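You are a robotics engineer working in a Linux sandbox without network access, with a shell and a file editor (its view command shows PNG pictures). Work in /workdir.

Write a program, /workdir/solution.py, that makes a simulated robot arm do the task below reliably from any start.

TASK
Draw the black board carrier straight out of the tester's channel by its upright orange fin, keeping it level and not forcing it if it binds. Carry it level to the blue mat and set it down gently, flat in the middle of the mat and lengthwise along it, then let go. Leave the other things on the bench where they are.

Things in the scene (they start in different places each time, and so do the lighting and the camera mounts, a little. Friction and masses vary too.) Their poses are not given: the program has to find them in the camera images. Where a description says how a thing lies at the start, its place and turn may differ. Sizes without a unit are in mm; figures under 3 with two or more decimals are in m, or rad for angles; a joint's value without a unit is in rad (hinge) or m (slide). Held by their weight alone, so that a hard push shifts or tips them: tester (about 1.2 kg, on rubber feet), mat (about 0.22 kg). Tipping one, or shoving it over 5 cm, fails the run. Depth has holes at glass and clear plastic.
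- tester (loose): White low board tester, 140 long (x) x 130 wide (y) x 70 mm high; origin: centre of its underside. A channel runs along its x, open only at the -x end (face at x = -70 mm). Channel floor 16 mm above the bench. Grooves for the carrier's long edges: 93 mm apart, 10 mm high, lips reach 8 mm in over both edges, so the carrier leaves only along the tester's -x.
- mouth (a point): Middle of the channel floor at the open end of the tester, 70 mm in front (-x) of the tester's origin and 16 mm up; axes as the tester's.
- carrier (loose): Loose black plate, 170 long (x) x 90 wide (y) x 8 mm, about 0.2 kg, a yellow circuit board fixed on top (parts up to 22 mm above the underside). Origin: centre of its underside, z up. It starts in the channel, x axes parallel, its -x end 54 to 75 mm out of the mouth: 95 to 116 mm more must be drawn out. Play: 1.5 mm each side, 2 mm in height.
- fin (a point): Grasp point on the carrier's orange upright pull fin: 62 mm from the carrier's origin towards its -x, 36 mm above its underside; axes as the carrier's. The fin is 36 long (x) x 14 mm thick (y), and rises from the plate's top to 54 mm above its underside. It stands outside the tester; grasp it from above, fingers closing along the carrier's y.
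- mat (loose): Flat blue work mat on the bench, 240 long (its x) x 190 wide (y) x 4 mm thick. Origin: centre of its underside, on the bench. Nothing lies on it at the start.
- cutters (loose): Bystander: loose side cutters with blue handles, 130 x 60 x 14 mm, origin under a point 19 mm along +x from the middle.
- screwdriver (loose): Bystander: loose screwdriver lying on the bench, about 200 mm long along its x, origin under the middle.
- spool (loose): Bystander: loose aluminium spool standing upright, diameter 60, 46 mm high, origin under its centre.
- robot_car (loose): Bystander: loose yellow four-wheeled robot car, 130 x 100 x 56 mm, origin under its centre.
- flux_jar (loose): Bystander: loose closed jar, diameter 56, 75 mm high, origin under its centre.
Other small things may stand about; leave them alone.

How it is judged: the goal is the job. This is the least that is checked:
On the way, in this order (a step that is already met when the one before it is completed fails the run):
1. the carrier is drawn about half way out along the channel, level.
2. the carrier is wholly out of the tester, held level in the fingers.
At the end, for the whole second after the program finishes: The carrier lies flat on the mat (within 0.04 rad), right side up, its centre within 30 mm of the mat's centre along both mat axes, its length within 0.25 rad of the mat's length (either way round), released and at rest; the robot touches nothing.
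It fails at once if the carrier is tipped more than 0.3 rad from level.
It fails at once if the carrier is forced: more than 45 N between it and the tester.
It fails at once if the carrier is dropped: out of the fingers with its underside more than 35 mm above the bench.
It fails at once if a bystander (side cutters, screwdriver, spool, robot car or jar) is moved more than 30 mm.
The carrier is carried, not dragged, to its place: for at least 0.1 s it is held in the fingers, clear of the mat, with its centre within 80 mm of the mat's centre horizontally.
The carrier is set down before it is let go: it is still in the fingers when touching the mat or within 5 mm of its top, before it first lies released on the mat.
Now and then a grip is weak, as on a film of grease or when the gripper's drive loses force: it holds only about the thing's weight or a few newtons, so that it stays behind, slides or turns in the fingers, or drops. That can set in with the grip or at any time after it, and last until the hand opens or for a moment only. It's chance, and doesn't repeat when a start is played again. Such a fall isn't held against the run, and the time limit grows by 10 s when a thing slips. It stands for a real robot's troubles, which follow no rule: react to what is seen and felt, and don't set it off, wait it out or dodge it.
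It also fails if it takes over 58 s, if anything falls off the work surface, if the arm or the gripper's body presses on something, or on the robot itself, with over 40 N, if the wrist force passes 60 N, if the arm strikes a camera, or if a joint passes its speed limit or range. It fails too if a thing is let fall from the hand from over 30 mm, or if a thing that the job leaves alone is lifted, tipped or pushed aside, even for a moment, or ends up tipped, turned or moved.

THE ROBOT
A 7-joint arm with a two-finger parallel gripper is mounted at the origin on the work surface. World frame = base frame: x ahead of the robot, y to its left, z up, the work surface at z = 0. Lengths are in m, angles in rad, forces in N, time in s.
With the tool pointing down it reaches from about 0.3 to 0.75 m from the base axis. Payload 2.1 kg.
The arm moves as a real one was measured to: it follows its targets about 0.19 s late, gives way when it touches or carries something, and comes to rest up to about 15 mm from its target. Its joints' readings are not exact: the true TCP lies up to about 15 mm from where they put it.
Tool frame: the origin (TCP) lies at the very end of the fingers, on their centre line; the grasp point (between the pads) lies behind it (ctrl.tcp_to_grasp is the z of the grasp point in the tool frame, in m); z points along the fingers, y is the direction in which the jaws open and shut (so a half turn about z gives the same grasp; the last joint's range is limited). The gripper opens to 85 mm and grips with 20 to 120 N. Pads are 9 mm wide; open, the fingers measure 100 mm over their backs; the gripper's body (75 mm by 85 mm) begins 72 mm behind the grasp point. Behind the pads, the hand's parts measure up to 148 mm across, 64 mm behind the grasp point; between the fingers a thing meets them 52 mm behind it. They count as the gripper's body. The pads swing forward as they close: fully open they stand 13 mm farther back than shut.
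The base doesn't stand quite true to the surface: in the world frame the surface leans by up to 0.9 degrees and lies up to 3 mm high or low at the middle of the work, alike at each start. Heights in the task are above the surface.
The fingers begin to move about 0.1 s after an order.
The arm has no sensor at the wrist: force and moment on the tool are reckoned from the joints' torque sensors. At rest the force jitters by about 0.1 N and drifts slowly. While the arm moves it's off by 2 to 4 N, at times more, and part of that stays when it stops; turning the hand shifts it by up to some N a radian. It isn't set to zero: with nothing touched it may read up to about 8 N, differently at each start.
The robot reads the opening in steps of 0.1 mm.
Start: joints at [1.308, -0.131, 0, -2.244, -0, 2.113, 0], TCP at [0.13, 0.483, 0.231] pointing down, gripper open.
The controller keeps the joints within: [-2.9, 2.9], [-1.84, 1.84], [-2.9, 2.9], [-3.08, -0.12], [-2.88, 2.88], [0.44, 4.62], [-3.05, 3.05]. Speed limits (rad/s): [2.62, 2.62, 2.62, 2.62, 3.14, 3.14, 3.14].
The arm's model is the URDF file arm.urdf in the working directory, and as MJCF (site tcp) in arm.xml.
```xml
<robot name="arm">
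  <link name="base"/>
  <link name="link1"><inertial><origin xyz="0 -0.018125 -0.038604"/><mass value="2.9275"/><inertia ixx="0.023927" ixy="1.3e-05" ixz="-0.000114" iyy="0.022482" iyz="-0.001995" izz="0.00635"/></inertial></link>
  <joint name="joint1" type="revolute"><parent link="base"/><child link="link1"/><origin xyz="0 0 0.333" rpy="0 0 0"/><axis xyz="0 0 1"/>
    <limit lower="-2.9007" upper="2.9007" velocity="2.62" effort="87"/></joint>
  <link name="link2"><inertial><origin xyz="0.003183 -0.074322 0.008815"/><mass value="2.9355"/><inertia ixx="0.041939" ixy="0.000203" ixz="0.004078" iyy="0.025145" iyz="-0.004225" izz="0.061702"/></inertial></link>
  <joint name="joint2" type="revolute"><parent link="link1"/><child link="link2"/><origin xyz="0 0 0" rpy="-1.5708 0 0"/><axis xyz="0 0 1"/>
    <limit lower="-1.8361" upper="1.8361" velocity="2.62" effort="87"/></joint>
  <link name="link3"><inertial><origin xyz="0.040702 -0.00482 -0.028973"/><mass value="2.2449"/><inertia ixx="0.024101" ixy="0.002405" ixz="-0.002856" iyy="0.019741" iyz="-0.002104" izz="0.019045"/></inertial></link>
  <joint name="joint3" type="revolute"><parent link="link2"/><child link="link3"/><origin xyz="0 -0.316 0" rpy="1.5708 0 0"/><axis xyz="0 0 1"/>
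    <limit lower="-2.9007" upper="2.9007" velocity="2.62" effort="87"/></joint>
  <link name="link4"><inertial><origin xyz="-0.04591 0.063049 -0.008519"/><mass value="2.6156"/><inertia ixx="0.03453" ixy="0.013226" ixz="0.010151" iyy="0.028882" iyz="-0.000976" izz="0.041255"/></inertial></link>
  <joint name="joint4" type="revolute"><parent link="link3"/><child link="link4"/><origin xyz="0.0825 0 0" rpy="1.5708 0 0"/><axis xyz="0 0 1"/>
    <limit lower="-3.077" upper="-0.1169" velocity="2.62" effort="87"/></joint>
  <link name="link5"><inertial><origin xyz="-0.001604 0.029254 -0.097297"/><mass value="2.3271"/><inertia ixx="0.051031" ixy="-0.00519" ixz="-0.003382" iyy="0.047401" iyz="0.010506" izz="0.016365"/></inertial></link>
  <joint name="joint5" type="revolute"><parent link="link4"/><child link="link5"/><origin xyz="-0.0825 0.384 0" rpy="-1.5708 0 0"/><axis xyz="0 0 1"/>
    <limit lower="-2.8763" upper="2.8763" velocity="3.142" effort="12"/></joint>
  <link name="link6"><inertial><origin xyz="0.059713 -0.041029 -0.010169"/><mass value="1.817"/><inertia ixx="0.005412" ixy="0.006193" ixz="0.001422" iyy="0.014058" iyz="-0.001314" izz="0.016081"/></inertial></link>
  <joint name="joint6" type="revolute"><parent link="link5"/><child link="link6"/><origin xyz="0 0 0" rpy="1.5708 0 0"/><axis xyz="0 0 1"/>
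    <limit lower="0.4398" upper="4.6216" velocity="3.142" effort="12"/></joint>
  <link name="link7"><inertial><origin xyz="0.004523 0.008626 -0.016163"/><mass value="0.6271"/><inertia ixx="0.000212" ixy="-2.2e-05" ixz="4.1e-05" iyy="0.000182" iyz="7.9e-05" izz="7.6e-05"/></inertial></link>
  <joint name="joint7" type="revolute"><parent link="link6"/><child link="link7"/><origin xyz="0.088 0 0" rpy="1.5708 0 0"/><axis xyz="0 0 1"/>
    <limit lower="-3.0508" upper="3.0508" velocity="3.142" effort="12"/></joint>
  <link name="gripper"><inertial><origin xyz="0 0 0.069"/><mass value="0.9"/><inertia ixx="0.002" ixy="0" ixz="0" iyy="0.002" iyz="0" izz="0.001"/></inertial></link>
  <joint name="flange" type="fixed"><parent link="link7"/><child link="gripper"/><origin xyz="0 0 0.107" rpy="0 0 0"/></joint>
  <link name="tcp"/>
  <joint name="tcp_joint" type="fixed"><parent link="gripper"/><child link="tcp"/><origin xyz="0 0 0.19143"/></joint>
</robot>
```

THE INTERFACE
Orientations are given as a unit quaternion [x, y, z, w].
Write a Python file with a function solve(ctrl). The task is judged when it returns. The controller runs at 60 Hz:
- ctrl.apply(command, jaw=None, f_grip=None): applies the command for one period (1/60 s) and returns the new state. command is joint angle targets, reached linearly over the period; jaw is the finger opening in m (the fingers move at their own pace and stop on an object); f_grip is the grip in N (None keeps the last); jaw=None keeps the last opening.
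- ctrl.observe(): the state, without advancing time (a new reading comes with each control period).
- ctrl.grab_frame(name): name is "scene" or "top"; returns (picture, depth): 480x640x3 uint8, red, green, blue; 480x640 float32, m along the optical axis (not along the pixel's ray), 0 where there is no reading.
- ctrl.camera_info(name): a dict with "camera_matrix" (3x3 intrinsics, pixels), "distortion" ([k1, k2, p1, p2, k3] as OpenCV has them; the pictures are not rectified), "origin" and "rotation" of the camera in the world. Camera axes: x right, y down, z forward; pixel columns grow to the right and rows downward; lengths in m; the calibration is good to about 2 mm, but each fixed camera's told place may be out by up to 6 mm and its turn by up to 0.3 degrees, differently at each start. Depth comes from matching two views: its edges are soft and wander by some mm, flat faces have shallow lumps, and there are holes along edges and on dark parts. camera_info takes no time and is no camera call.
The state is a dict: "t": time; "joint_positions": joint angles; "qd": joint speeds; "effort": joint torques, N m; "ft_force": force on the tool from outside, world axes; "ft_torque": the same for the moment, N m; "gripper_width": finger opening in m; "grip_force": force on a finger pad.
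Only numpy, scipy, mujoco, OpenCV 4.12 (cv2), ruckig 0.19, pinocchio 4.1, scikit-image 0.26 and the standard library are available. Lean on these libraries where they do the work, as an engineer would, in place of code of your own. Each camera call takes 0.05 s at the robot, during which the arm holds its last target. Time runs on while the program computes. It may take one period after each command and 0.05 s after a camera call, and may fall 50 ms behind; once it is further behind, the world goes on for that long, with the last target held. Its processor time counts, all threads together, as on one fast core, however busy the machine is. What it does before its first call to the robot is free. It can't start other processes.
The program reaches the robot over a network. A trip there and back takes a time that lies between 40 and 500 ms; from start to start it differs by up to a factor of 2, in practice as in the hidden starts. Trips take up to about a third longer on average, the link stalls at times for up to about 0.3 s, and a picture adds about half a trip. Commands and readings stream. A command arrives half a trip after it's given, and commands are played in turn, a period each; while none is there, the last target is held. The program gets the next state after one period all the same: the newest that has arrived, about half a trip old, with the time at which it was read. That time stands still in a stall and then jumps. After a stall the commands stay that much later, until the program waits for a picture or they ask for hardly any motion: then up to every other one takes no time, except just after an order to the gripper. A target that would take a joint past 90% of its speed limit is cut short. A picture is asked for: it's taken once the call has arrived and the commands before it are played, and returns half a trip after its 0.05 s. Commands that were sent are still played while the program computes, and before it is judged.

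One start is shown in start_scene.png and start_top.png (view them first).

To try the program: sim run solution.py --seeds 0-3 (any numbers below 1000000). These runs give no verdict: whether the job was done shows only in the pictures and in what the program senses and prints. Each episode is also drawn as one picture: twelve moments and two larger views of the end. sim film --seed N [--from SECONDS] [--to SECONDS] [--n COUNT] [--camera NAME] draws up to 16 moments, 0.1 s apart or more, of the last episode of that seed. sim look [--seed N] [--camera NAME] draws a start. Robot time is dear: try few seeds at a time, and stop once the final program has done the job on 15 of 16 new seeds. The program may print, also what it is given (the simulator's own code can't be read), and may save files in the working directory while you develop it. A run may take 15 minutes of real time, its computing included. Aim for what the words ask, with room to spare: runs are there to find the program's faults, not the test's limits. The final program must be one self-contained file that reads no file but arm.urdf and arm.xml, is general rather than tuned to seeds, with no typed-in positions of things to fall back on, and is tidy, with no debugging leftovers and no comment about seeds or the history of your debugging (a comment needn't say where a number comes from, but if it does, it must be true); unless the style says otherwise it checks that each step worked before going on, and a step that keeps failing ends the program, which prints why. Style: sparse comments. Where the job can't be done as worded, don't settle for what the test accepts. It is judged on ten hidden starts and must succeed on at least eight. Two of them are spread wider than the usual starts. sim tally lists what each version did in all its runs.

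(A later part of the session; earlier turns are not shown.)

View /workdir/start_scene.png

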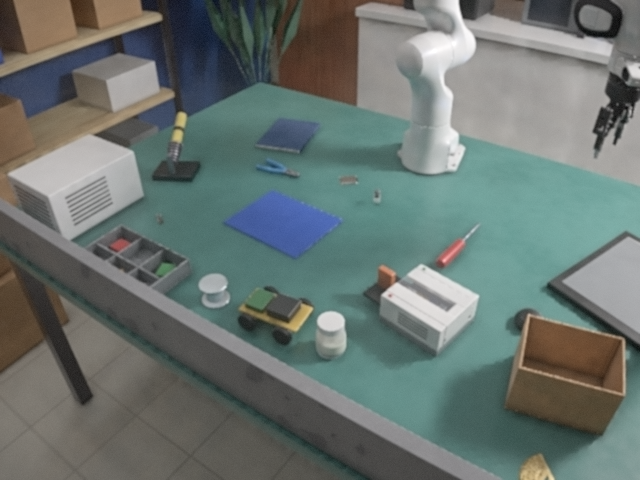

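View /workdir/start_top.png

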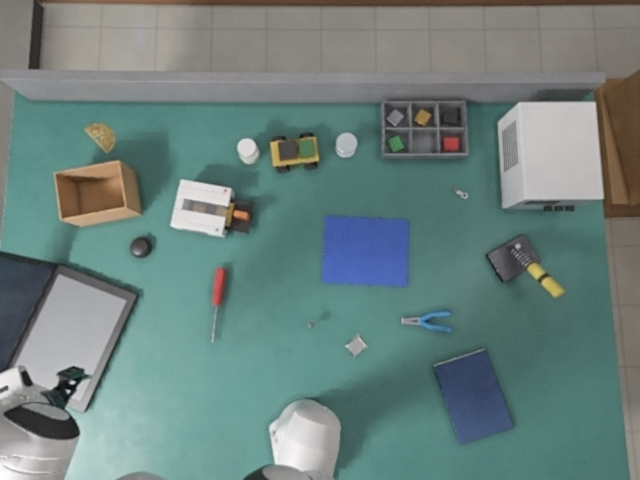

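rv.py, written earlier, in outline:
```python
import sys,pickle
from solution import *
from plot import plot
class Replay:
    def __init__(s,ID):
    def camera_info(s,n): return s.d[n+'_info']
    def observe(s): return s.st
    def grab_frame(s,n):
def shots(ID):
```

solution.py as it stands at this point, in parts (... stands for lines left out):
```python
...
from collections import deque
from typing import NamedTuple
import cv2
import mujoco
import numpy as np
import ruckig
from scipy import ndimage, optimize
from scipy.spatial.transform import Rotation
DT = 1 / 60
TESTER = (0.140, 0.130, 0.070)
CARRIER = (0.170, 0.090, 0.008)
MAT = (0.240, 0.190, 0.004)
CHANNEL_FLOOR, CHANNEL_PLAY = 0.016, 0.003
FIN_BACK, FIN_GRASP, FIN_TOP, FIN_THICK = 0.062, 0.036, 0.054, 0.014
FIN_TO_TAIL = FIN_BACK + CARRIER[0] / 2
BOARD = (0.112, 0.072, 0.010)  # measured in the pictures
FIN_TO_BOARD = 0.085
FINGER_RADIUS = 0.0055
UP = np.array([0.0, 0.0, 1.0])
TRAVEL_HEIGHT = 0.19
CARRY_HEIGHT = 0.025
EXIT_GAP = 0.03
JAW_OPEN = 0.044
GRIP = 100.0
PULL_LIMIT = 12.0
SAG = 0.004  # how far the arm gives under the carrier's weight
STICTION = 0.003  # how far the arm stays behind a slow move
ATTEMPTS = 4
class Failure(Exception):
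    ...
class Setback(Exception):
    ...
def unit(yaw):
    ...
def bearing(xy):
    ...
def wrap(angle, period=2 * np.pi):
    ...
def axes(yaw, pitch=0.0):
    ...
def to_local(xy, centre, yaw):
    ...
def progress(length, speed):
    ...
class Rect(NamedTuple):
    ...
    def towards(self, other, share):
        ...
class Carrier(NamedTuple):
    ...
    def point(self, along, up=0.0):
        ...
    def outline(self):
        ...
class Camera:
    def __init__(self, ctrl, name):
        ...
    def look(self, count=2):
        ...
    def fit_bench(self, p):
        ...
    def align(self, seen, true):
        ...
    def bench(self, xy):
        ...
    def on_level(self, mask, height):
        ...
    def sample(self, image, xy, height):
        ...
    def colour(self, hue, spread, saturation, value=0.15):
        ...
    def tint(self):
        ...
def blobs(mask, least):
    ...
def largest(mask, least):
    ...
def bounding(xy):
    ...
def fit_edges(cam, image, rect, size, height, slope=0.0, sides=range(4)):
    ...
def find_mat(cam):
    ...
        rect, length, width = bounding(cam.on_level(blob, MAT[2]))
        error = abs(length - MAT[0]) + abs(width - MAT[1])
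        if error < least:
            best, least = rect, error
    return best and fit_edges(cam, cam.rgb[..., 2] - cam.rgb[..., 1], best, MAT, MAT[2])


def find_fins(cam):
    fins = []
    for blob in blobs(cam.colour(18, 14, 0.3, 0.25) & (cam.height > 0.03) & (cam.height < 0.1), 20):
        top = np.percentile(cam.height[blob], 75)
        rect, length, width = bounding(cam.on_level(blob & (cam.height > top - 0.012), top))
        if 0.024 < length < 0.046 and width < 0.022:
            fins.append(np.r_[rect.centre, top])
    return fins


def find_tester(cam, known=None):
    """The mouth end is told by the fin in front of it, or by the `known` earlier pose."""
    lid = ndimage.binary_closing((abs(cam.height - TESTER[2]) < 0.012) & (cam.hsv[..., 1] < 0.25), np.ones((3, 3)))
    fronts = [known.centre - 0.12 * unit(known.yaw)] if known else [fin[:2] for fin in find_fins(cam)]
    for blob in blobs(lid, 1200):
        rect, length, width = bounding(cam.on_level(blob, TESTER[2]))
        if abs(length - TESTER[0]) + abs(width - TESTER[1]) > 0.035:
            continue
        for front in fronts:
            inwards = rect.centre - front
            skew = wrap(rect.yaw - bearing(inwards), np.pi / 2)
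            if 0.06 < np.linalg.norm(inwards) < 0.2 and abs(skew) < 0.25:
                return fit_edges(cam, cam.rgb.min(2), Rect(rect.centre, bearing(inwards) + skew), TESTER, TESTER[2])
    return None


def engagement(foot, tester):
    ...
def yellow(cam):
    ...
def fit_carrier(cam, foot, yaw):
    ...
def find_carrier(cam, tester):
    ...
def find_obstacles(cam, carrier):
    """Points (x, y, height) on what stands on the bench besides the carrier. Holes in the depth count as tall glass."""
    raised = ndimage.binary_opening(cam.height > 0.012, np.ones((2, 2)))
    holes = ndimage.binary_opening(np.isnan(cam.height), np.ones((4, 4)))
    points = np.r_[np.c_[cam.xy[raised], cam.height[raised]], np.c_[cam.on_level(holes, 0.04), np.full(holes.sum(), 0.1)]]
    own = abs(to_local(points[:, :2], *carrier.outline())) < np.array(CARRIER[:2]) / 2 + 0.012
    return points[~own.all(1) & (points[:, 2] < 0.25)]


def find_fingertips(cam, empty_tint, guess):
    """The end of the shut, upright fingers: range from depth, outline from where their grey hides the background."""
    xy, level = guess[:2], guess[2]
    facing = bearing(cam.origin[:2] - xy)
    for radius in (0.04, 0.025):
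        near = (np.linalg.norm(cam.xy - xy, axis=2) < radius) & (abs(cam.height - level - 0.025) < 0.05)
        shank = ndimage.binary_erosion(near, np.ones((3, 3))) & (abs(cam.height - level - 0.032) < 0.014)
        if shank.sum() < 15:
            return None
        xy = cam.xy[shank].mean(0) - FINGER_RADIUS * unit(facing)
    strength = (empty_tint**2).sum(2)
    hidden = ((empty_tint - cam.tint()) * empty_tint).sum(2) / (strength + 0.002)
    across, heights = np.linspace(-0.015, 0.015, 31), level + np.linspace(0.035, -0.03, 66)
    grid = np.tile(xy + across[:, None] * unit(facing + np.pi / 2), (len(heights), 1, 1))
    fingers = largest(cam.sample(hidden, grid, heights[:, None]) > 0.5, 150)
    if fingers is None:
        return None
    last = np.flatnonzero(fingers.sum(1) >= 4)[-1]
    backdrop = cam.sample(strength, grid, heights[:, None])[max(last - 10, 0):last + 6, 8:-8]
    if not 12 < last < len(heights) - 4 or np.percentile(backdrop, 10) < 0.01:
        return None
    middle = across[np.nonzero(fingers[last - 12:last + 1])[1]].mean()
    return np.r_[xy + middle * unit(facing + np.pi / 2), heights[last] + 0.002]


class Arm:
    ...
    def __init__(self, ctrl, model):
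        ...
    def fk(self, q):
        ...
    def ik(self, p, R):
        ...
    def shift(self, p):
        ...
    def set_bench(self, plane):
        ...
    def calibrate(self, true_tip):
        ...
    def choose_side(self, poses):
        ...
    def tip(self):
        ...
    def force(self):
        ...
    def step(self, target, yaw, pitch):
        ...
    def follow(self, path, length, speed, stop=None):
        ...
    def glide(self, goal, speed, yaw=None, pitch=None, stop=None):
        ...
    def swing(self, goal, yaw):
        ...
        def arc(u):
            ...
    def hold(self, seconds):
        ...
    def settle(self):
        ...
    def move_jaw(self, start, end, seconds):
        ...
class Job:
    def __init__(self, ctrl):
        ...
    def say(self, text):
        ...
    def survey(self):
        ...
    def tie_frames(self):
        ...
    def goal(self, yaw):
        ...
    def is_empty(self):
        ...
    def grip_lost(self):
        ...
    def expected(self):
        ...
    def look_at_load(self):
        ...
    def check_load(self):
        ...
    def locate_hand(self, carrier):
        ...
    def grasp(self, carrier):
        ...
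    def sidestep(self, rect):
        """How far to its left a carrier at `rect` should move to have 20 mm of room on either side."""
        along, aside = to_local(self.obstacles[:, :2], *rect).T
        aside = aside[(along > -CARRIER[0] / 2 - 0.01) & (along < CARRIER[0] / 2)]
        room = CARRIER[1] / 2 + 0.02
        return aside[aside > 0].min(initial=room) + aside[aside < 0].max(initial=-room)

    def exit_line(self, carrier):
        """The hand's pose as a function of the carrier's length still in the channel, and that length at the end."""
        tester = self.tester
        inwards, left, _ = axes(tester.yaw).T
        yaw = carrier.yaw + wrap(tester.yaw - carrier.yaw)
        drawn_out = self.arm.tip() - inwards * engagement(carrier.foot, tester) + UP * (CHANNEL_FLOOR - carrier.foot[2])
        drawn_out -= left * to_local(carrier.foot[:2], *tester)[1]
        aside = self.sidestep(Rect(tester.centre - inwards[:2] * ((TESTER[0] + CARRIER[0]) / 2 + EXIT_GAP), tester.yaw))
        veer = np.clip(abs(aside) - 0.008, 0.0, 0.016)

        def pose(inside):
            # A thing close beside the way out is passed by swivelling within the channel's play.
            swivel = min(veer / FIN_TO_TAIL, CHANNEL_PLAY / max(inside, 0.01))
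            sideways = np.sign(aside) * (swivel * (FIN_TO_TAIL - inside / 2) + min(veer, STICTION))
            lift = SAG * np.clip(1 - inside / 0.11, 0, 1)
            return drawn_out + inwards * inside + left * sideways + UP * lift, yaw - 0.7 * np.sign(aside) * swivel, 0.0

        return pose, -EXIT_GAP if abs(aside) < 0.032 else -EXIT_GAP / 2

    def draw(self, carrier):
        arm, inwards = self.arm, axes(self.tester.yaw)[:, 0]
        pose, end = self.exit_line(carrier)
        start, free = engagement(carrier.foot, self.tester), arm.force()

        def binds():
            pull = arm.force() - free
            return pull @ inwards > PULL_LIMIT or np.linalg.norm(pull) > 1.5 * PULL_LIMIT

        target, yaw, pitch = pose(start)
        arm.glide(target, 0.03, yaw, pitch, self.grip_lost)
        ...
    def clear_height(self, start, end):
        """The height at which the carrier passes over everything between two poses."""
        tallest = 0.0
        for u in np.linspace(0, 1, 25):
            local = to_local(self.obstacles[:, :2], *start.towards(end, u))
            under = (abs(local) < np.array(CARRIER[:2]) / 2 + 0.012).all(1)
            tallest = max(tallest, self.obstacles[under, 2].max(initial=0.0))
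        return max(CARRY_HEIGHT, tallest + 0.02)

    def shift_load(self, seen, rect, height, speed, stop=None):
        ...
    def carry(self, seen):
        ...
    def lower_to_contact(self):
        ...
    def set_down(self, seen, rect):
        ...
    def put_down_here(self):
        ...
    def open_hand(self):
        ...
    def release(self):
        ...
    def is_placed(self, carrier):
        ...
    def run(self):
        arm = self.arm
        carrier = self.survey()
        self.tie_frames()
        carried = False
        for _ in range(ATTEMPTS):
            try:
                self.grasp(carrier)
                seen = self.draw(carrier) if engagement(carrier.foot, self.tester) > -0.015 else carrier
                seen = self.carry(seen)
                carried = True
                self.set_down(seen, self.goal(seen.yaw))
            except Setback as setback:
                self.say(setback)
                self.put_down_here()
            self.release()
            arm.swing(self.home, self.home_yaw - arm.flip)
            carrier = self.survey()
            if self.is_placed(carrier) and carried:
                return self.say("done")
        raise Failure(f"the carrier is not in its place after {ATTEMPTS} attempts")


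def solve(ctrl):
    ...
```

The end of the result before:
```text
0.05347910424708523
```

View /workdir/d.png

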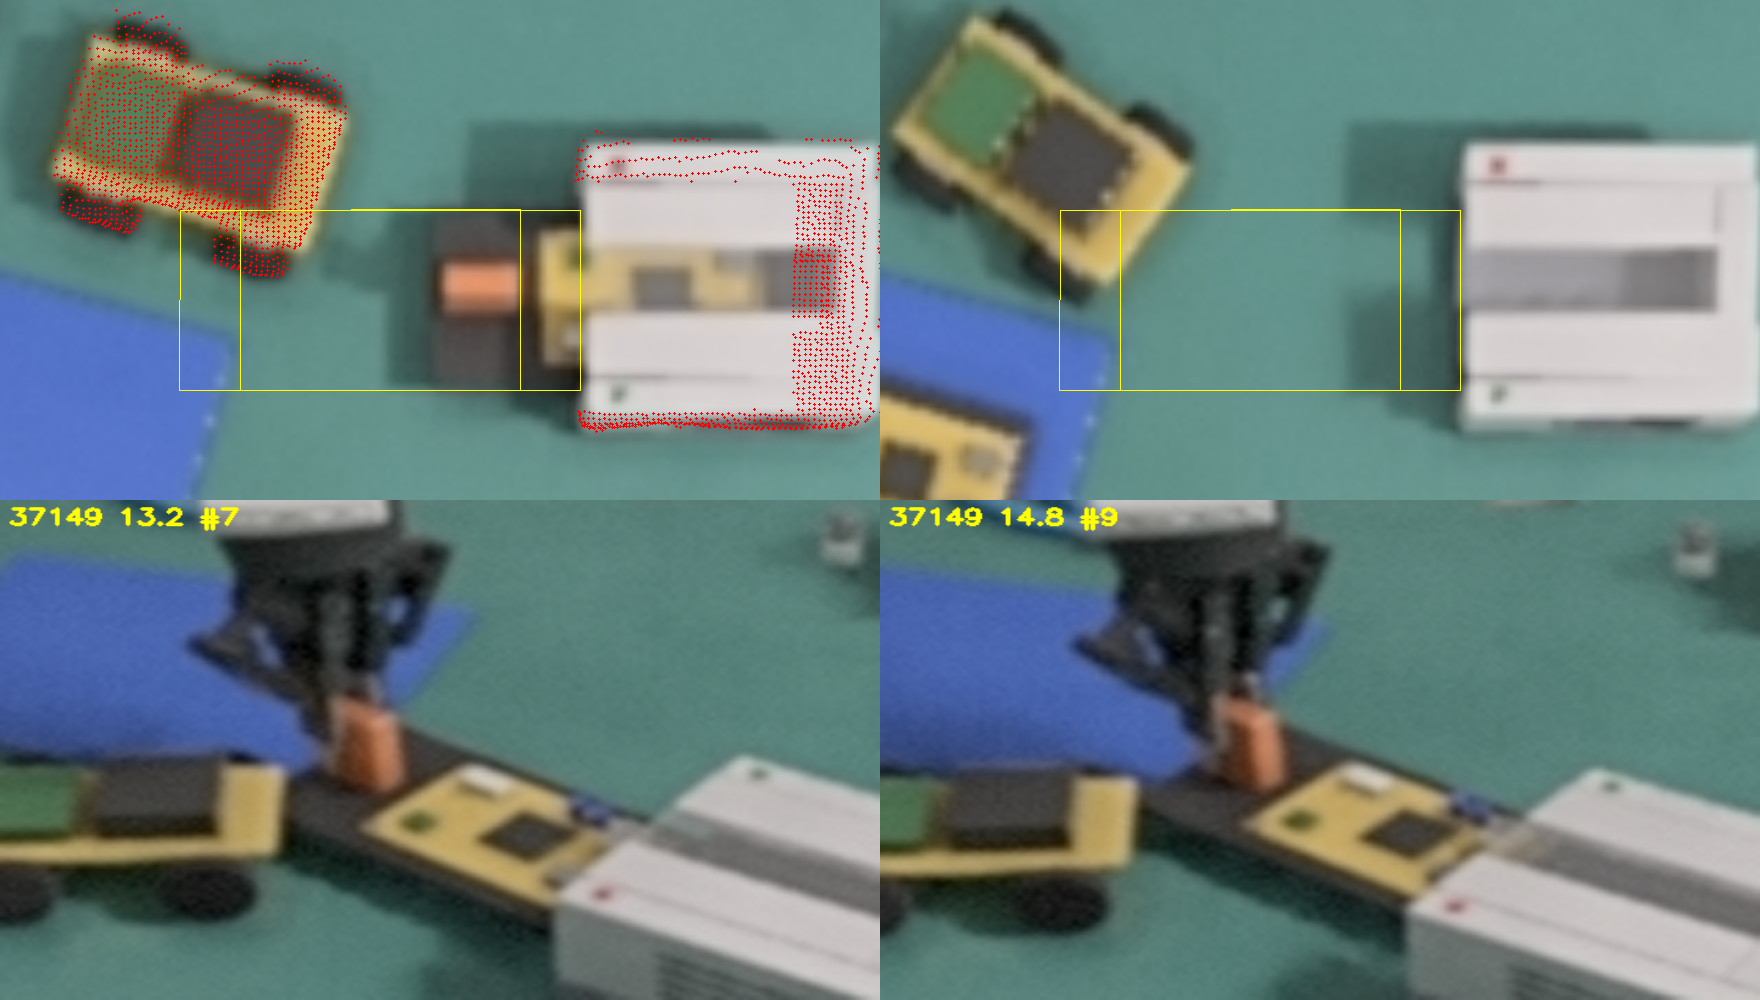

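```bash
cd /workdir; cat > v9.py <<'E'
from rv import *
import glob
for ID in(37149,34954,37152):
    r=Replay(ID);j=Job(r);c=j.survey();T=j.tester;O=j.obstacles;O=O[(to_local(O[:,:2],*T)[:,0]<-.085)&(O[:,2]>.014)]
    X,Y,_=axes(T.yaw).T;o=[]
    for veer in(0,.008,.016,.024,.032,.045):
        w=[]
        for e in np.linspace(.1,-.015,60):
            s=min(veer/.147,.003/max(e,.01));f=np.r_[T.centre,0]+X*(e-.07-.147*np.cos(s))+Y*s*(.147-e/2)
            w.append((np.array([.085,.045])-abs(to_local(O[:,:2],*Carrier(f,T.yaw-s,0).outline()))).min(1).max())
        o.append(round(max(w)*1e3,1))
    print(ID,o)
for f in sorted(glob.glob('data/r*')):
    r=Replay(f[6:-4]);cam=Camera(r,'top');tops=[i for i,x in enumerate(r.fr) if x[0]=='top'][::2];o=[]
    for i in tops[:3]:
        r.i=i;cam.look()
        for fin in find_fins(cam):
            d=np.linalg.norm(cam.xy-fin[:2],axis=2);ring=(d<.04)
            pl=ring&(cam.hsv[...,2]<.45)&(cam.hsv[...,1]<.3)&(abs(cam.height-(fin[2]-.044))<.008)
            o.append((int(fin[2]*1e3),round(float(pl.sum()/ring.sum()),2),round(float(np.median(cam.hsv[...,2][pl])),2) if pl.any() else 0))
    print(f,o)
E
python3 v9.py
```

```text
37149 [np.float64(33.5), np.float64(25.7), np.float64(17.9), np.float64(10.1), np.float64(6.3), np.float64(6.3)]
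34954 [np.float64(2.2), np.float64(-4.4), np.float64(-7.1), np.float64(-7.1), np.float64(-7.1), np.float64(-7.1)]
37152 [np.float64(-8.6), np.float64(-17.3), np.float64(-25.8), np.float64(-25.8), np.float64(-25.8), np.float64(-25.8)]
data/r33115.pkl [(64, 0.44, 0.3), (55, 0.47, 0.29)]
data/r33883.pkl [(67, 0.48, 0.24), (88, 0.0, 0), (53, 0.51, 0.27), (87, 0.0, 0.38), (56, 0.43, 0.3)]
data/r34144.pkl [(91, 0.0, 0), (64, 0.49, 0.32), (96, 0.0, 0), (54, 0.51, 0.34), (57, 0.45, 0.3)]
data/r34187.pkl [(66, 0.53, 0.39), (57, 0.54, 0.36)]
data/r34434.pkl [(65, 0.45, 0.3), (56, 0.45, 0.28)]
data/r34482.pkl [(63, 0.46, 0.35), (56, 0.46, 0.3)]
data/r34535.pkl [(65, 0.34, 0.33), (82, 0.0, 0), (56, 0.46, 0.32)]
data/r34954.pkl [(65, 0.45, 0.3), (55, 0.46, 0.3)]
data/r35399.pkl [(67, 0.46, 0.29), (51, 0.54, 0.32), (94, 0.0, 0), (53, 0.44, 0.31)]
data/r35510.pkl [(66, 0.47, 0.24), (56, 0.48, 0.3)]
data/r35723.pkl [(64, 0.45, 0.32), (62, 0.45, 0.32), (55, 0.44, 0.28)]
data/r36153.pkl [(66, 0.55, 0.36), (56, 0.57, 0.34), (88, 0.04, 0.28)]
data/r36216.pkl [(66, 0.48, 0.37), (57, 0.49, 0.31)]
data/r36557.pkl [(66, 0.46, 0.33), (57, 0.44, 0.25)]
data/r36622.pkl [(65, 0.52, 0.32), (57, 0.47, 0.25), (92, 0.02, 0.19)]
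data/r36636.pkl [(97, 0.05, 0.44), (66, 0.47, 0.21), (54, 0.43, 0.25)]
data/r36683.pkl [(67, 0.42, 0.2), (55, 0.54, 0.29)]
data/r36800.pkl [(65, 0.51, 0.3), (54, 0.49, 0.25), (89, 0.04, 0.2)]
data/r36875.pkl [(65, 0.53, 0.36), (98, 0.05, 0.38), (55, 0.53, 0.3)]
data/r37128.pkl [(95, 0.06, 0.31), (67, 0.51, 0.28), (95, 0.07, 0.3), (55, 0.49, 0.25)]
data/r37149.pkl [(66, 0.42, 0.31), (56, 0.47, 0.3)]
data/r37152.pkl [(65, 0.46, 0.26), (90, 0.0, 0), (55, 0.55, 0.25)]
data/r37240.pkl [(67, 0.5, 0.33), (56, 0.0, 0.31), (56, 0.52, 0.3)]
data/r37271.pkl [(90, 0.0, 0), (97, 0.0, 0), (65, 0.45, 0.24), (65, 0.45, 0.23), (66, 0.45, 0.24)]
data/r37355.pkl [(64, 0.45, 0.24), (54, 0.41, 0.28)]
```

```bash
cd /workdir; python3 - <<'E'
s=open('solution.py').read()
def rep(a,b):
    global s
    assert s.count(a)==1,a
    s=s.replace(a,b)
def sub(a,b,new):
    global s
    i=s.index(a);j=s.index(b,i);s=s[:i]+new+s[j:]
sub("def find_fins(","def find_tester",'''def find_fins(cam):
    """The tops (x, y, height) of orange things of the fin's size that stand on a black plate."""
    fins, black = [], (cam.hsv[..., 1] < 0.3) & (cam.hsv[..., 2] < 0.55)
    for blob in blobs(cam.colour(18, 14, 0.3, 0.25) & (cam.height > 0.03) & (cam.height < 0.1), 20):
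        top = np.percentile(cam.height[blob], 75)
        rect, length, width = bounding(cam.on_level(blob & (cam.height > top - 0.012), top))
        if 0.024 < length < 0.046 and width < 0.022:
            around = np.linalg.norm(cam.xy - rect.centre, axis=2) < 0.04
            plate = black & (abs(cam.height - top + FIN_TOP - CARRIER[2]) < 0.01)
            if plate[around].mean() > 0.2:
                fins.append(np.r_[rect.centre, top])
    return fins


''')
rep("if 0.06 < np.linalg.norm(inwards) < 0.2 and","if 0.07 < np.linalg.norm(inwards) < 0.17 and")
rep('''def find_fingertips(''','''def intrusion(obstacles, rect):
    """How deep each point lies inside the carrier's outline; negative outside."""
    return (np.array(CARRIER[:2]) / 2 - abs(to_local(obstacles[:, :2], *rect))).min(1)


def find_fingertips(''')
sub("    own = abs(to_local","\n\ndef intrusion",'''    return points[(intrusion(points, carrier.outline()) < -0.012) & (points[:, 2] < 0.25)]
''')
sub("            local = to_local(self.obstacles[:, :2], *start.towards","            tallest = max(",'''            under = intrusion(self.obstacles, start.towards(end, u)) > -0.012
''')
sub("    def exit_line(","        def binds():",'''    def plan_exit(self, carrier):
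        """The carrier's pose as a function of its length still in the channel, and that length at the end."""
        tester = self.tester
        inwards, left, _ = axes(tester.yaw).T
        mouth = np.r_[tester.centre, CHANNEL_FLOOR] - inwards * TESTER[0] / 2
        aside = self.sidestep(Rect((mouth - inwards * (CARRIER[0] / 2 + EXIT_GAP))[:2], tester.yaw))
        veer = np.sign(aside) * np.clip(abs(aside) - 0.008, 0.0, 0.016)

        def way_out(inside):
            # A thing close beside the way out is passed by swivelling within the channel's play.
            play = CHANNEL_PLAY / max(inside, 0.01)
            swivel = np.clip(veer / FIN_TO_TAIL, -play, play)
            foot = mouth + inwards * (inside - FIN_TO_TAIL) + left * swivel * (FIN_TO_TAIL - inside / 2)
            return Carrier(foot, tester.yaw - swivel, 0.0)

        ahead = self.obstacles[(self.obstacles - mouth) @ inwards < -0.015]
        ahead = ahead[ahead[:, 2] > CHANNEL_FLOOR - 0.002]
        for end, allowed in ((-EXIT_GAP, -0.003), (-EXIT_GAP / 2, 0.004)):
            outlines = [way_out(inside).outline() for inside in np.linspace(engagement(carrier.foot, tester), end, 25)]
            depth = max(intrusion(ahead, outline).max(initial=-1.0) for outline in outlines)
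            if depth < allowed:
                return way_out, end
        raise Failure(f"something stands {depth * 1000:.0f} mm deep in the carrier's only way out, and would be pushed")

    def draw(self, carrier, way_out, end):
        arm = self.arm
        inwards, left, _ = axes(self.tester.yaw).T
        start, free = engagement(carrier.foot, self.tester), arm.force()
        grip, straight = arm.tip() - carrier.foot, carrier.yaw + wrap(self.tester.yaw - carrier.yaw)

        def pose(inside):
            foot, yaw, _ = way_out(inside)
            swivel = self.tester.yaw - yaw
            lead = left * np.clip(swivel * FIN_TO_TAIL, -STICTION, STICTION) + UP * SAG * np.clip(1 - inside / 0.11, 0, 1)
            return foot + grip + lead, straight - 0.7 * swivel, 0.0

''')
rep('''            try:
                self.grasp(carrier)
                seen = self.draw(carrier) if engagement(carrier.foot, self.tester) > -0.015 else carrier
                seen = self.carry(seen)
''','''            exit_plan = self.plan_exit(carrier) if engagement(carrier.foot, self.tester) > -0.012 else None
            try:
                self.grasp(carrier)
                seen = self.carry(self.draw(carrier, *exit_plan) if exit_plan else carrier)
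''')
open('solution.py','w').write(s)
E
cat > v10.py <<'E'
from rv import *
import glob
for f in sorted(glob.glob('data/r*')):
    r=Replay(f[6:-4]);j=Job(r);c=j.survey()
    try: w,e=j.plan_exit(c);o=(e,round(w(e).yaw-j.tester.yaw,3))
    except Failure as x:o=x
    out=[]
    for i in [i for i,x in enumerate(r.fr) if x[0]=='top'][2::2][:2]:
        r.i=i;c2=j.survey();out.append((round(engagement(c2.foot,j.tester),3),len(find_fins(j.top))))
    print(f,round(engagement(c.foot,j.tester),3),round(j.tester.yaw,2),o,out)
E
python3 v10.py; sed -n '/def draw/,/def clear_height/p' solution.py
```

```text
data/r33115.pkl 0.101 1.32 (-0.03, np.float64(0.0)) [(np.float64(-0.372), 1)]
data/r33883.pkl 0.105 1.56 (-0.03, np.float64(0.0)) [(np.float64(-0.026), 1), (-inf, 1)]
data/r34144.pkl 0.095 1.21 (-0.03, np.float64(0.0)) [(np.float64(0.004), 1), (-inf, 1)]
data/r34187.pkl 0.107 1.22 (-0.03, np.float64(0.0)) [(-inf, 1)]
data/r34434.pkl 0.096 1.35 (-0.03, np.float64(0.0)) [(np.float64(-0.184), 1)]
data/r34482.pkl 0.109 1.62 (-0.03, np.float64(0.0)) [(-inf, 1)]
data/r34535.pkl 0.106 1.39 (-0.03, np.float64(0.0)) [(np.float64(-0.369), 1)]
data/r34954.pkl 0.106 1.38 (-0.03, np.float64(-0.098)) [(np.float64(-0.257), 1)]
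data/r35399.pkl 0.101 1.29 (-0.03, np.float64(0.0)) [(-inf, 1), (-inf, 1)]
data/r35510.pkl 0.112 1.24 (-0.03, np.float64(0.0)) [(-inf, 1)]
data/r35723.pkl 0.106 1.27 (-0.03, np.float64(0.0)) [(np.float64(0.055), 1), (-inf, 1)]
data/r36153.pkl 0.114 1.22 (-0.03, np.float64(0.0)) [(-inf, 1)]
data/r36216.pkl 0.106 1.3 (-0.03, np.float64(0.0)) [(-inf, 1)]
data/r36557.pkl 0.106 1.67 (-0.03, np.float64(0.0)) [(-inf, 1)]
data/r36622.pkl 0.107 1.25 (-0.03, np.float64(0.0)) [(-inf, 1)]
data/r36636.pkl 0.111 1.63 (-0.03, np.float64(0.0)) [(-inf, 1)]
data/r36683.pkl 0.102 1.49 (-0.03, np.float64(0.0)) [(-inf, 1)]
data/r36800.pkl 0.101 1.24 (-0.03, np.float64(0.0)) [(-inf, 1)]
data/r36875.pkl 0.097 1.34 (-0.03, np.float64(0.0)) [(-inf, 1)]
data/r37128.pkl 0.105 1.28 (-0.03, np.float64(0.0)) [(-inf, 1)]
data/r37149.pkl 0.095 1.54 something stands 18 mm deep in the carrier's only way out, and would be pushed [(-inf, 1)]
data/r37152.pkl 0.114 1.41 (-0.03, np.float64(-0.023)) [(-inf, 1)]
data/r37240.pkl 0.099 1.4 (-0.03, np.float64(0.0)) [(-inf, 1)]
data/r37271.pkl 0.112 1.5 (-0.03, np.float64(0.0)) [(np.float64(0.113), 1), (np.float64(0.112), 1)]
data/r37355.pkl 0.101 1.33 (-0.03, np.float64(0.0)) [(-inf, 1)]
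    def draw(self, carrier, way_out, end):
        arm = self.arm
        inwards, left, _ = axes(self.tester.yaw).T
        start, free = engagement(carrier.foot, self.tester), arm.force()
        grip, straight = arm.tip() - carrier.foot, carrier.yaw + wrap(self.tester.yaw - carrier.yaw)

        def pose(inside):
            foot, yaw, _ = way_out(inside)
            swivel = self.tester.yaw - yaw
            lead = left * np.clip(swivel * FIN_TO_TAIL, -STICTION, STICTION) + UP * SAG * np.clip(1 - inside / 0.11, 0, 1)
            return foot + grip + lead, straight - 0.7 * swivel, 0.0

        def binds():
            pull = arm.force() - free
            return pull @ inwards > PULL_LIMIT or np.linalg.norm(pull) > 1.5 * PULL_LIMIT

        target, yaw, pitch = pose(start)
        arm.glide(target, 0.03, yaw, pitch, self.grip_lost)
        for speed, twist in ((0.035, 0.015), (0.02, -0.015), (0.02, None)):
            if arm.follow(lambda u: pose(start + u * (end - start)), start - end, speed, lambda: self.grip_lost() or binds()):
                break
            if self.grip_lost():
                raise Setback("the grip gave way while drawing")
            self.say("the carrier binds: easing off")
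            start = (arm.tip() - pose(0.0)[0]) @ inwards + 0.002
            target, yaw, _ = pose(start)
            arm.glide(target, 0.08, yaw)
            if twist is None:
                self.release()
                raise Failure("the carrier keeps binding in the channel")
            arm.glide(target, 0.01, yaw + twist)
            arm.glide(target, 0.01, yaw)
        seen = self.check_load()
        along, aside = np.moveaxis(to_local(self.scene.xy, seen.foot[:2], seen.yaw), -1, 0)
        over_tail = (along > 0.06) & (along < FIN_TO_TAIL) & (abs(aside) < CARRIER[1] / 2)
        if np.count_nonzero(over_tail & (abs(self.scene.height - TESTER[2]) < 0.008)) > 60:
            raise Setback("the tester came along with the carrier")
        return seen

    def clear_height(self, start, end):
```

```bash
cd /workdir; sim run solution.py --seeds 208 | grep -v -e printed -e drawn -e misplace -e 'mm up'; sim run solution.py --seeds 300-307 | grep -v -e printed -e drawn -e 'mm up';  sim tally | tail -1
```

```text
seed 208: ran (40.22 s, 0.34 s of it while the program computed)
  peaks (forces smoothed over 0.04 s; joint_speed as a share of its limit): {'wrist_N': 5.04, 'joint_speed': 0.58}
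      9.4 s  the grip gave way while drawing
     13.3 s  the carrier lies [ 407. -200.] mm from the mat's middle, turned -0.297 rad
     26.5 s  carrying 25 mm above the bench
     38.6 s  the carrier lies [2. 1.] mm from the mat's middle, turned +0.028 rad
     38.6 s  done
1 run
seed 300: ran (30.27 s, 0.28 s of it while the program computed)
  peaks (forces smoothed over 0.04 s; joint_speed as a share of its limit): {'wrist_N': 6.9, 'joint_speed': 0.55}
      3.3 s  the joints misplace the fingertips by [ 9. -2.  6.] mm
     13.1 s  carrying 25 mm above the bench
     28.7 s  the carrier lies [ 4. -0.] mm from the mat's middle, turned +0.054 rad
     28.7 s  done
seed 301: ran (24.47 s, 0.28 s of it while the program computed)
  peaks (forces smoothed over 0.04 s; joint_speed as a share of its limit): {'wrist_N': 4.45, 'joint_speed': 0.59}
      3.5 s  the joints misplace the fingertips by [ 6.  3. -1.] mm
     13.5 s  carrying 25 mm above the bench
     22.9 s  the carrier lies [6. 4.] mm from the mat's middle, turned +0.018 rad
     22.9 s  done
seed 302: ran (24.63 s, 0.27 s of it while the program computed)
  peaks (forces smoothed over 0.04 s; joint_speed as a share of its limit): {'wrist_N': 5.7, 'joint_speed': 0.62}
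      3.8 s  the joints misplace the fingertips by [ 2. -1.  6.] mm
     13.2 s  carrying 25 mm above the bench
     22.7 s  the carrier lies [6. 4.] mm from the mat's middle, turned +0.027 rad
     22.7 s  done
seed 303: ran (29.59 s, 0.28 s of it while the program computed)
  peaks (forces smoothed over 0.04 s; joint_speed as a share of its limit): {'wrist_N': 4.74, 'joint_speed': 0.56}
      3.4 s  the joints misplace the fingertips by [ 2.  1. -0.] mm
     13.2 s  carrying 25 mm above the bench
     27.9 s  the carrier lies [10.  4.] mm from the mat's middle, turned +0.023 rad
     27.9 s  done
seed 304: ran (29.12 s, 0.3 s of it while the program computed)
  peaks (forces smoothed over 0.04 s; joint_speed as a share of its limit): {'wrist_N': 4.62, 'joint_speed': 0.56}
      3.4 s  the joints misplace the fingertips by [ 8. -7.  6.] mm
     14.3 s  carrying 25 mm above the bench
     27.5 s  the carrier lies [9. 6.] mm from the mat's middle, turned +0.014 rad
     27.5 s  done
seed 305: ran (26.45 s, 0.33 s of it while the program computed)
  peaks (forces smoothed over 0.04 s; joint_speed as a share of its limit): {'wrist_N': 4.55, 'joint_speed': 0.56}
      3.4 s  the joints misplace the fingertips by [ 6. -8.  2.] mm
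     12.9 s  carrying 25 mm above the bench
     24.8 s  the carrier lies [3. 5.] mm from the mat's middle, turned +0.004 rad
     24.8 s  done
seed 306: ran (27.51 s, 0.26 s of it while the program computed)
  peaks (forces smoothed over 0.04 s; joint_speed as a share of its limit): {'wrist_N': 6.14, 'joint_speed': 0.58}
      3.4 s  the joints misplace the fingertips by [ 3. -5.  5.] mm
     13.4 s  carrying 25 mm above the bench
     25.9 s  the carrier lies [-1.  2.] mm from the mat's middle, turned -0.019 rad
     25.9 s  done
seed 307: ran (26.59 s, 0.28 s of it while the program computed)
  peaks (forces smoothed over 0.04 s; joint_speed as a share of its limit): {'wrist_N': 4.65, 'joint_speed': 0.61}
      3.3 s  the joints misplace the fingertips by [  2. -10.   4.] mm
     12.8 s  carrying 25 mm above the bench
     25.0 s  the carrier lies [10.  3.] mm from the mat's middle, turned +0.019 rad
     25.0 s  done
8 run
version 19, solution.py as it stands: 9 runs, on seeds 208,300-307; peak wrist force 7 N, highest fall 0 mm, largest shift of a thing to be left alone 0 mm
```

```bash
cd /workdir; sim run solution.py --seeds 308-315 | grep -v -e printed -e drawn -e misplace -e carrying;  sim tally | tail -1; python3 - <<'E'
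import cv2,glob,numpy as np
I=[]
for s in range(300,316):
    f=sorted(glob.glob(f'pics/film_*_{s}.png'))[-1];im=cv2.imread(f)[675:,:600];I.append(cv2.putText(im[60:360,100:520].copy(),str(s),(5,20),0,.7,(0,0,255),2))
cv2.imwrite('d.png',np.vstack([np.hstack(I[i:i+4]) for i in range(0,16,4)]))
E
```

View /workdir/d.png

```text
seed 308: ran (26.39 s, 0.3 s of it while the program computed)
  peaks (forces smoothed over 0.04 s; joint_speed as a share of its limit): {'wrist_N': 5.17, 'joint_speed': 0.56}
     13.1 s  carrier 14 mm up, tilted -0.037 rad, shifted [ 1. -5.  3.] mm
     15.3 s  carrier 30 mm up, tilted +0.002 rad, shifted [-3.  3. -2.] mm
     17.4 s  carrier 24 mm up, tilted -0.006 rad, shifted [ 1. -2.  4.] mm
     24.8 s  the carrier lies [9. 4.] mm from the mat's middle, turned +0.016 rad
     24.8 s  done
seed 309: ran (25.98 s, 0.28 s of it while the program computed)
  peaks (forces smoothed over 0.04 s; joint_speed as a share of its limit): {'wrist_N': 4.07, 'joint_speed': 0.57}
     12.8 s  carrier 16 mm up, tilted -0.005 rad, shifted [-4. -2.  2.] mm
     14.9 s  carrier 23 mm up, tilted -0.022 rad, shifted [-2. -0.  0.] mm
     17.0 s  carrier 26 mm up, tilted -0.017 rad, shifted [-2.  3. -1.] mm
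     24.4 s  the carrier lies [ 5. -1.] mm from the mat's middle, turned +0.011 rad
     24.4 s  done
seed 310: ran (26.06 s, 0.29 s of it while the program computed)
  peaks (forces smoothed over 0.04 s; joint_speed as a share of its limit): {'wrist_N': 4.67, 'joint_speed': 0.56}
     12.9 s  carrier 15 mm up, tilted -0.016 rad, shifted [-1. -4.  1.] mm
     15.0 s  carrier 25 mm up, tilted -0.028 rad, shifted [ 0. -1.  2.] mm
     17.1 s  carrier 30 mm up, tilted +0.006 rad, shifted [-3.  3. -3.] mm
     24.4 s  the carrier lies [6. 5.] mm from the mat's middle, turned +0.030 rad
     24.4 s  done
seed 311: ran (41.16 s, 0.38 s of it while the program computed)
  peaks (forces smoothed over 0.04 s; joint_speed as a share of its limit): {'wrist_N': 4.36, 'joint_speed': 0.59}
     10.6 s  the grip gave way while drawing
     14.7 s  the carrier lies [ 348. -191.] mm from the mat's middle, turned -0.241 rad
     26.0 s  carrier 12 mm up, tilted -0.021 rad, shifted [-6. -5.  2.] mm
     27.4 s  carrier 20 mm up, tilted -0.014 rad, shifted [1. 0. 0.] mm
     29.8 s  carrier 23 mm up, tilted -0.015 rad, shifted [-4.  1. -0.] mm
     32.2 s  carrier 24 mm up, tilted -0.006 rad, shifted [-3.  3.  0.] mm
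     39.6 s  the carrier lies [ 3. -1.] mm from the mat's middle, turned -0.001 rad
     39.6 s  done
seed 312: ran (26.95 s, 0.26 s of it while the program computed)
  peaks (forces smoothed over 0.04 s; joint_speed as a share of its limit): {'wrist_N': 5.49, 'joint_speed': 0.55}
     13.0 s  carrier 19 mm up, tilted +0.016 rad, shifted [-3. -2. -1.] mm
     15.6 s  carrier 25 mm up, tilted -0.025 rad, shifted [-1. -1.  3.] mm
     18.1 s  carrier 26 mm up, tilted -0.010 rad, shifted [-3.  0.  2.] mm
     25.3 s  the carrier lies [4. 7.] mm from the mat's middle, turned +0.010 rad
     25.3 s  done
seed 313: ran (25.09 s, 0.27 s of it while the program computed)
  peaks (forces smoothed over 0.04 s; joint_speed as a share of its limit): {'wrist_N': 4.62, 'joint_speed': 0.55}
     13.3 s  carrier 14 mm up, tilted -0.025 rad, shifted [ 1. -2.  3.] mm
     16.1 s  carrier 23 mm up, tilted -0.019 rad, shifted [-2.  1. -0.] mm
     23.5 s  the carrier lies [ 6. -1.] mm from the mat's middle, turned +0.021 rad
     23.5 s  done
seed 314: ran (28.02 s, 0.28 s of it while the program computed)
  peaks (forces smoothed over 0.04 s; joint_speed as a share of its limit): {'wrist_N': 4.32, 'joint_speed': 0.55}
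      7.6 s  the grip is weak: gripping again
     14.8 s  carrier 15 mm up, tilted -0.010 rad, shifted [-1. -3.  3.] mm
     16.9 s  carrier 23 mm up, tilted -0.013 rad, shifted [-2.  1. -0.] mm
     19.0 s  carrier 27 mm up, tilted +0.002 rad, shifted [-1.  1. -0.] mm
     26.4 s  the carrier lies [7. 2.] mm from the mat's middle, turned +0.001 rad
     26.4 s  done
seed 315: ran (30.15 s, 0.29 s of it while the program computed)
  peaks (forces smoothed over 0.04 s; joint_speed as a share of its limit): {'wrist_N': 5.43, 'joint_speed': 0.57}
     13.4 s  carrier 15 mm up, tilted -0.010 rad, shifted [-1. -8.  3.] mm
     15.9 s  carrier 26 mm up, tilted -0.018 rad, shifted [-4.  2. -2.] mm
     18.4 s  carrier 29 mm up, tilted -0.016 rad, shifted [-2.  1.  0.] mm
     20.9 s  carrier 28 mm up, tilted -0.006 rad, shifted [-2.  3.  1.] mm
     28.5 s  the carrier lies [11.  0.] mm from the mat's middle, turned +0.018 rad
     28.5 s  done
8 run
version 19, solution.py as it stands: 17 runs, on seeds 208,300-315; peak wrist force 7 N, highest fall 0 mm, largest shift of a thing to be left alone 0 mm
```

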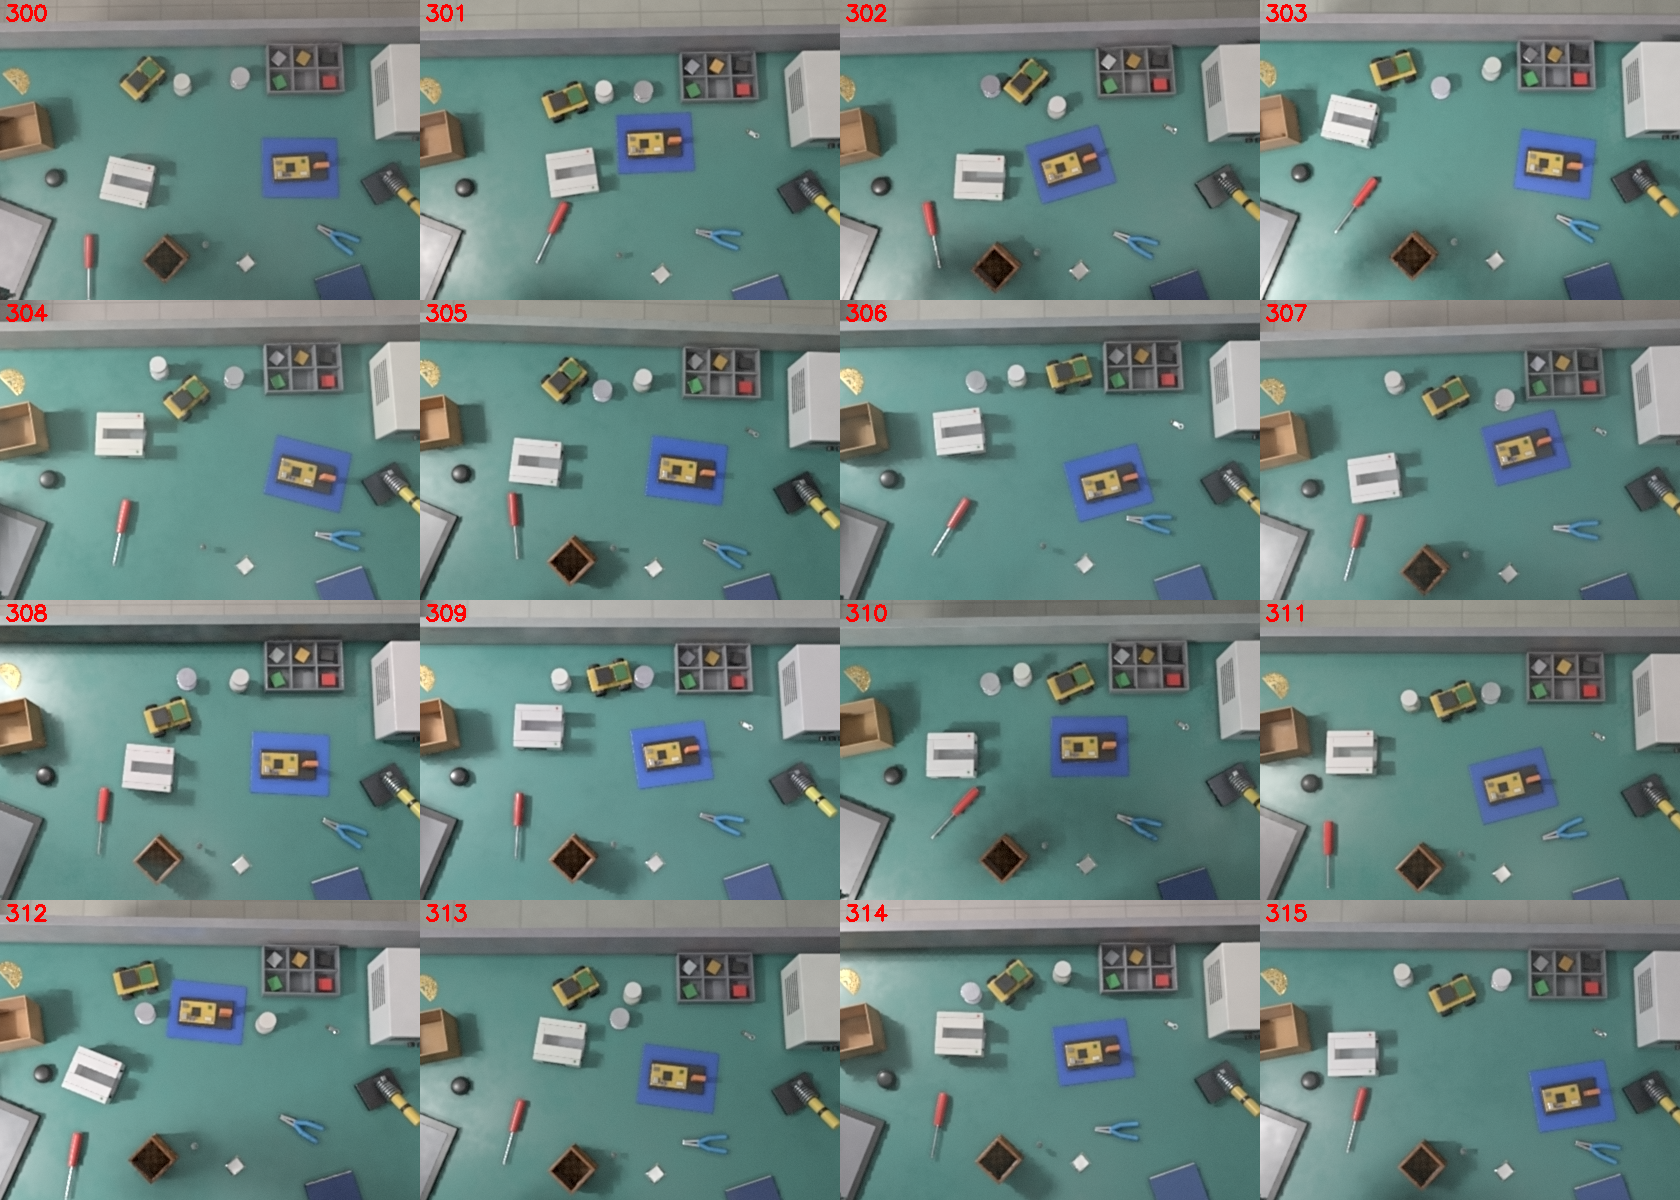

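```bash
cd /workdir; rm -rf data __pycache__ v*.py e1.py e2.py exp.py i?.py inj.py rec.py rv.py off.py perc.py arm0.py plot.py grab.py a.png b.png d.png m.png p.png p2.png; ls; sed -n 1,45p solution.py; grep -n '#' solution.py; for w in $(grep -oP '(?<=def )\w+|^[A-Z_]+(?= =)' solution.py); do [ $(grep -c "\b$w\b" solution.py) -lt 2 ] && echo unused $w; done; sim tally | tail -1
```

```text
arm.urdf
arm.xml
pics
solution.py
start_scene.png
start_top.png
"""Draw the board carrier out of the tester and set it down on the mat.

Places are (x, y, height above the bench) in the top camera's frame; the scene camera and the arm are tied to it.
"""
from collections import deque
from typing import NamedTuple

import cv2
import mujoco
import numpy as np
import ruckig
from scipy import ndimage, optimize
from scipy.spatial.transform import Rotation

DT = 1 / 60
TESTER = (0.140, 0.130, 0.070)
CARRIER = (0.170, 0.090, 0.008)
MAT = (0.240, 0.190, 0.004)
CHANNEL_FLOOR, CHANNEL_PLAY = 0.016, 0.003
FIN_BACK, FIN_GRASP, FIN_TOP, FIN_THICK = 0.062, 0.036, 0.054, 0.014
FIN_TO_TAIL = FIN_BACK + CARRIER[0] / 2
BOARD = (0.112, 0.072, 0.010)  # measured in the pictures
FIN_TO_BOARD = 0.085
FINGER_RADIUS = 0.0055

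UP = np.array([0.0, 0.0, 1.0])
TRAVEL_HEIGHT = 0.19
CARRY_HEIGHT = 0.025
EXIT_GAP = 0.03
JAW_OPEN = 0.044
GRIP = 100.0
PULL_LIMIT = 12.0
SAG = 0.004  # how far the arm gives under the carrier's weight
STICTION = 0.003  # how far the arm stays behind a slow move
ATTEMPTS = 4


class Failure(Exception):
    """The job cannot go on."""


class Setback(Exception):
    """This attempt is spoilt: put the carrier down, look again and start anew."""


22:BOARD = (0.112, 0.072, 0.010)  # measured in the pictures
33:SAG = 0.004  # how far the arm gives under the carrier's weight
34:STICTION = 0.003  # how far the arm stays behind a slow move
85:    foot: np.ndarray  # the point of the underside below the fin's middle
87:    pitch: float  # positive when the tail, the end away from the fin, is low
346:            J[:, 2] = 0  # keeps the elbow upright
483:        return seen._replace(pitch=seen.pitch / 2)  # so small a tilt is half noise
545:            # A thing close beside the way out is passed by swivelling within the channel's play.
629:        # Some slips show only in pictures, so halt for a look on the way, but never over an obstacle.
version 19, solution.py as it stands: 17 runs, on seeds 208,300-315; peak wrist force 7 N, highest fall 0 mm, largest shift of a thing to be left alone 0 mm
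```

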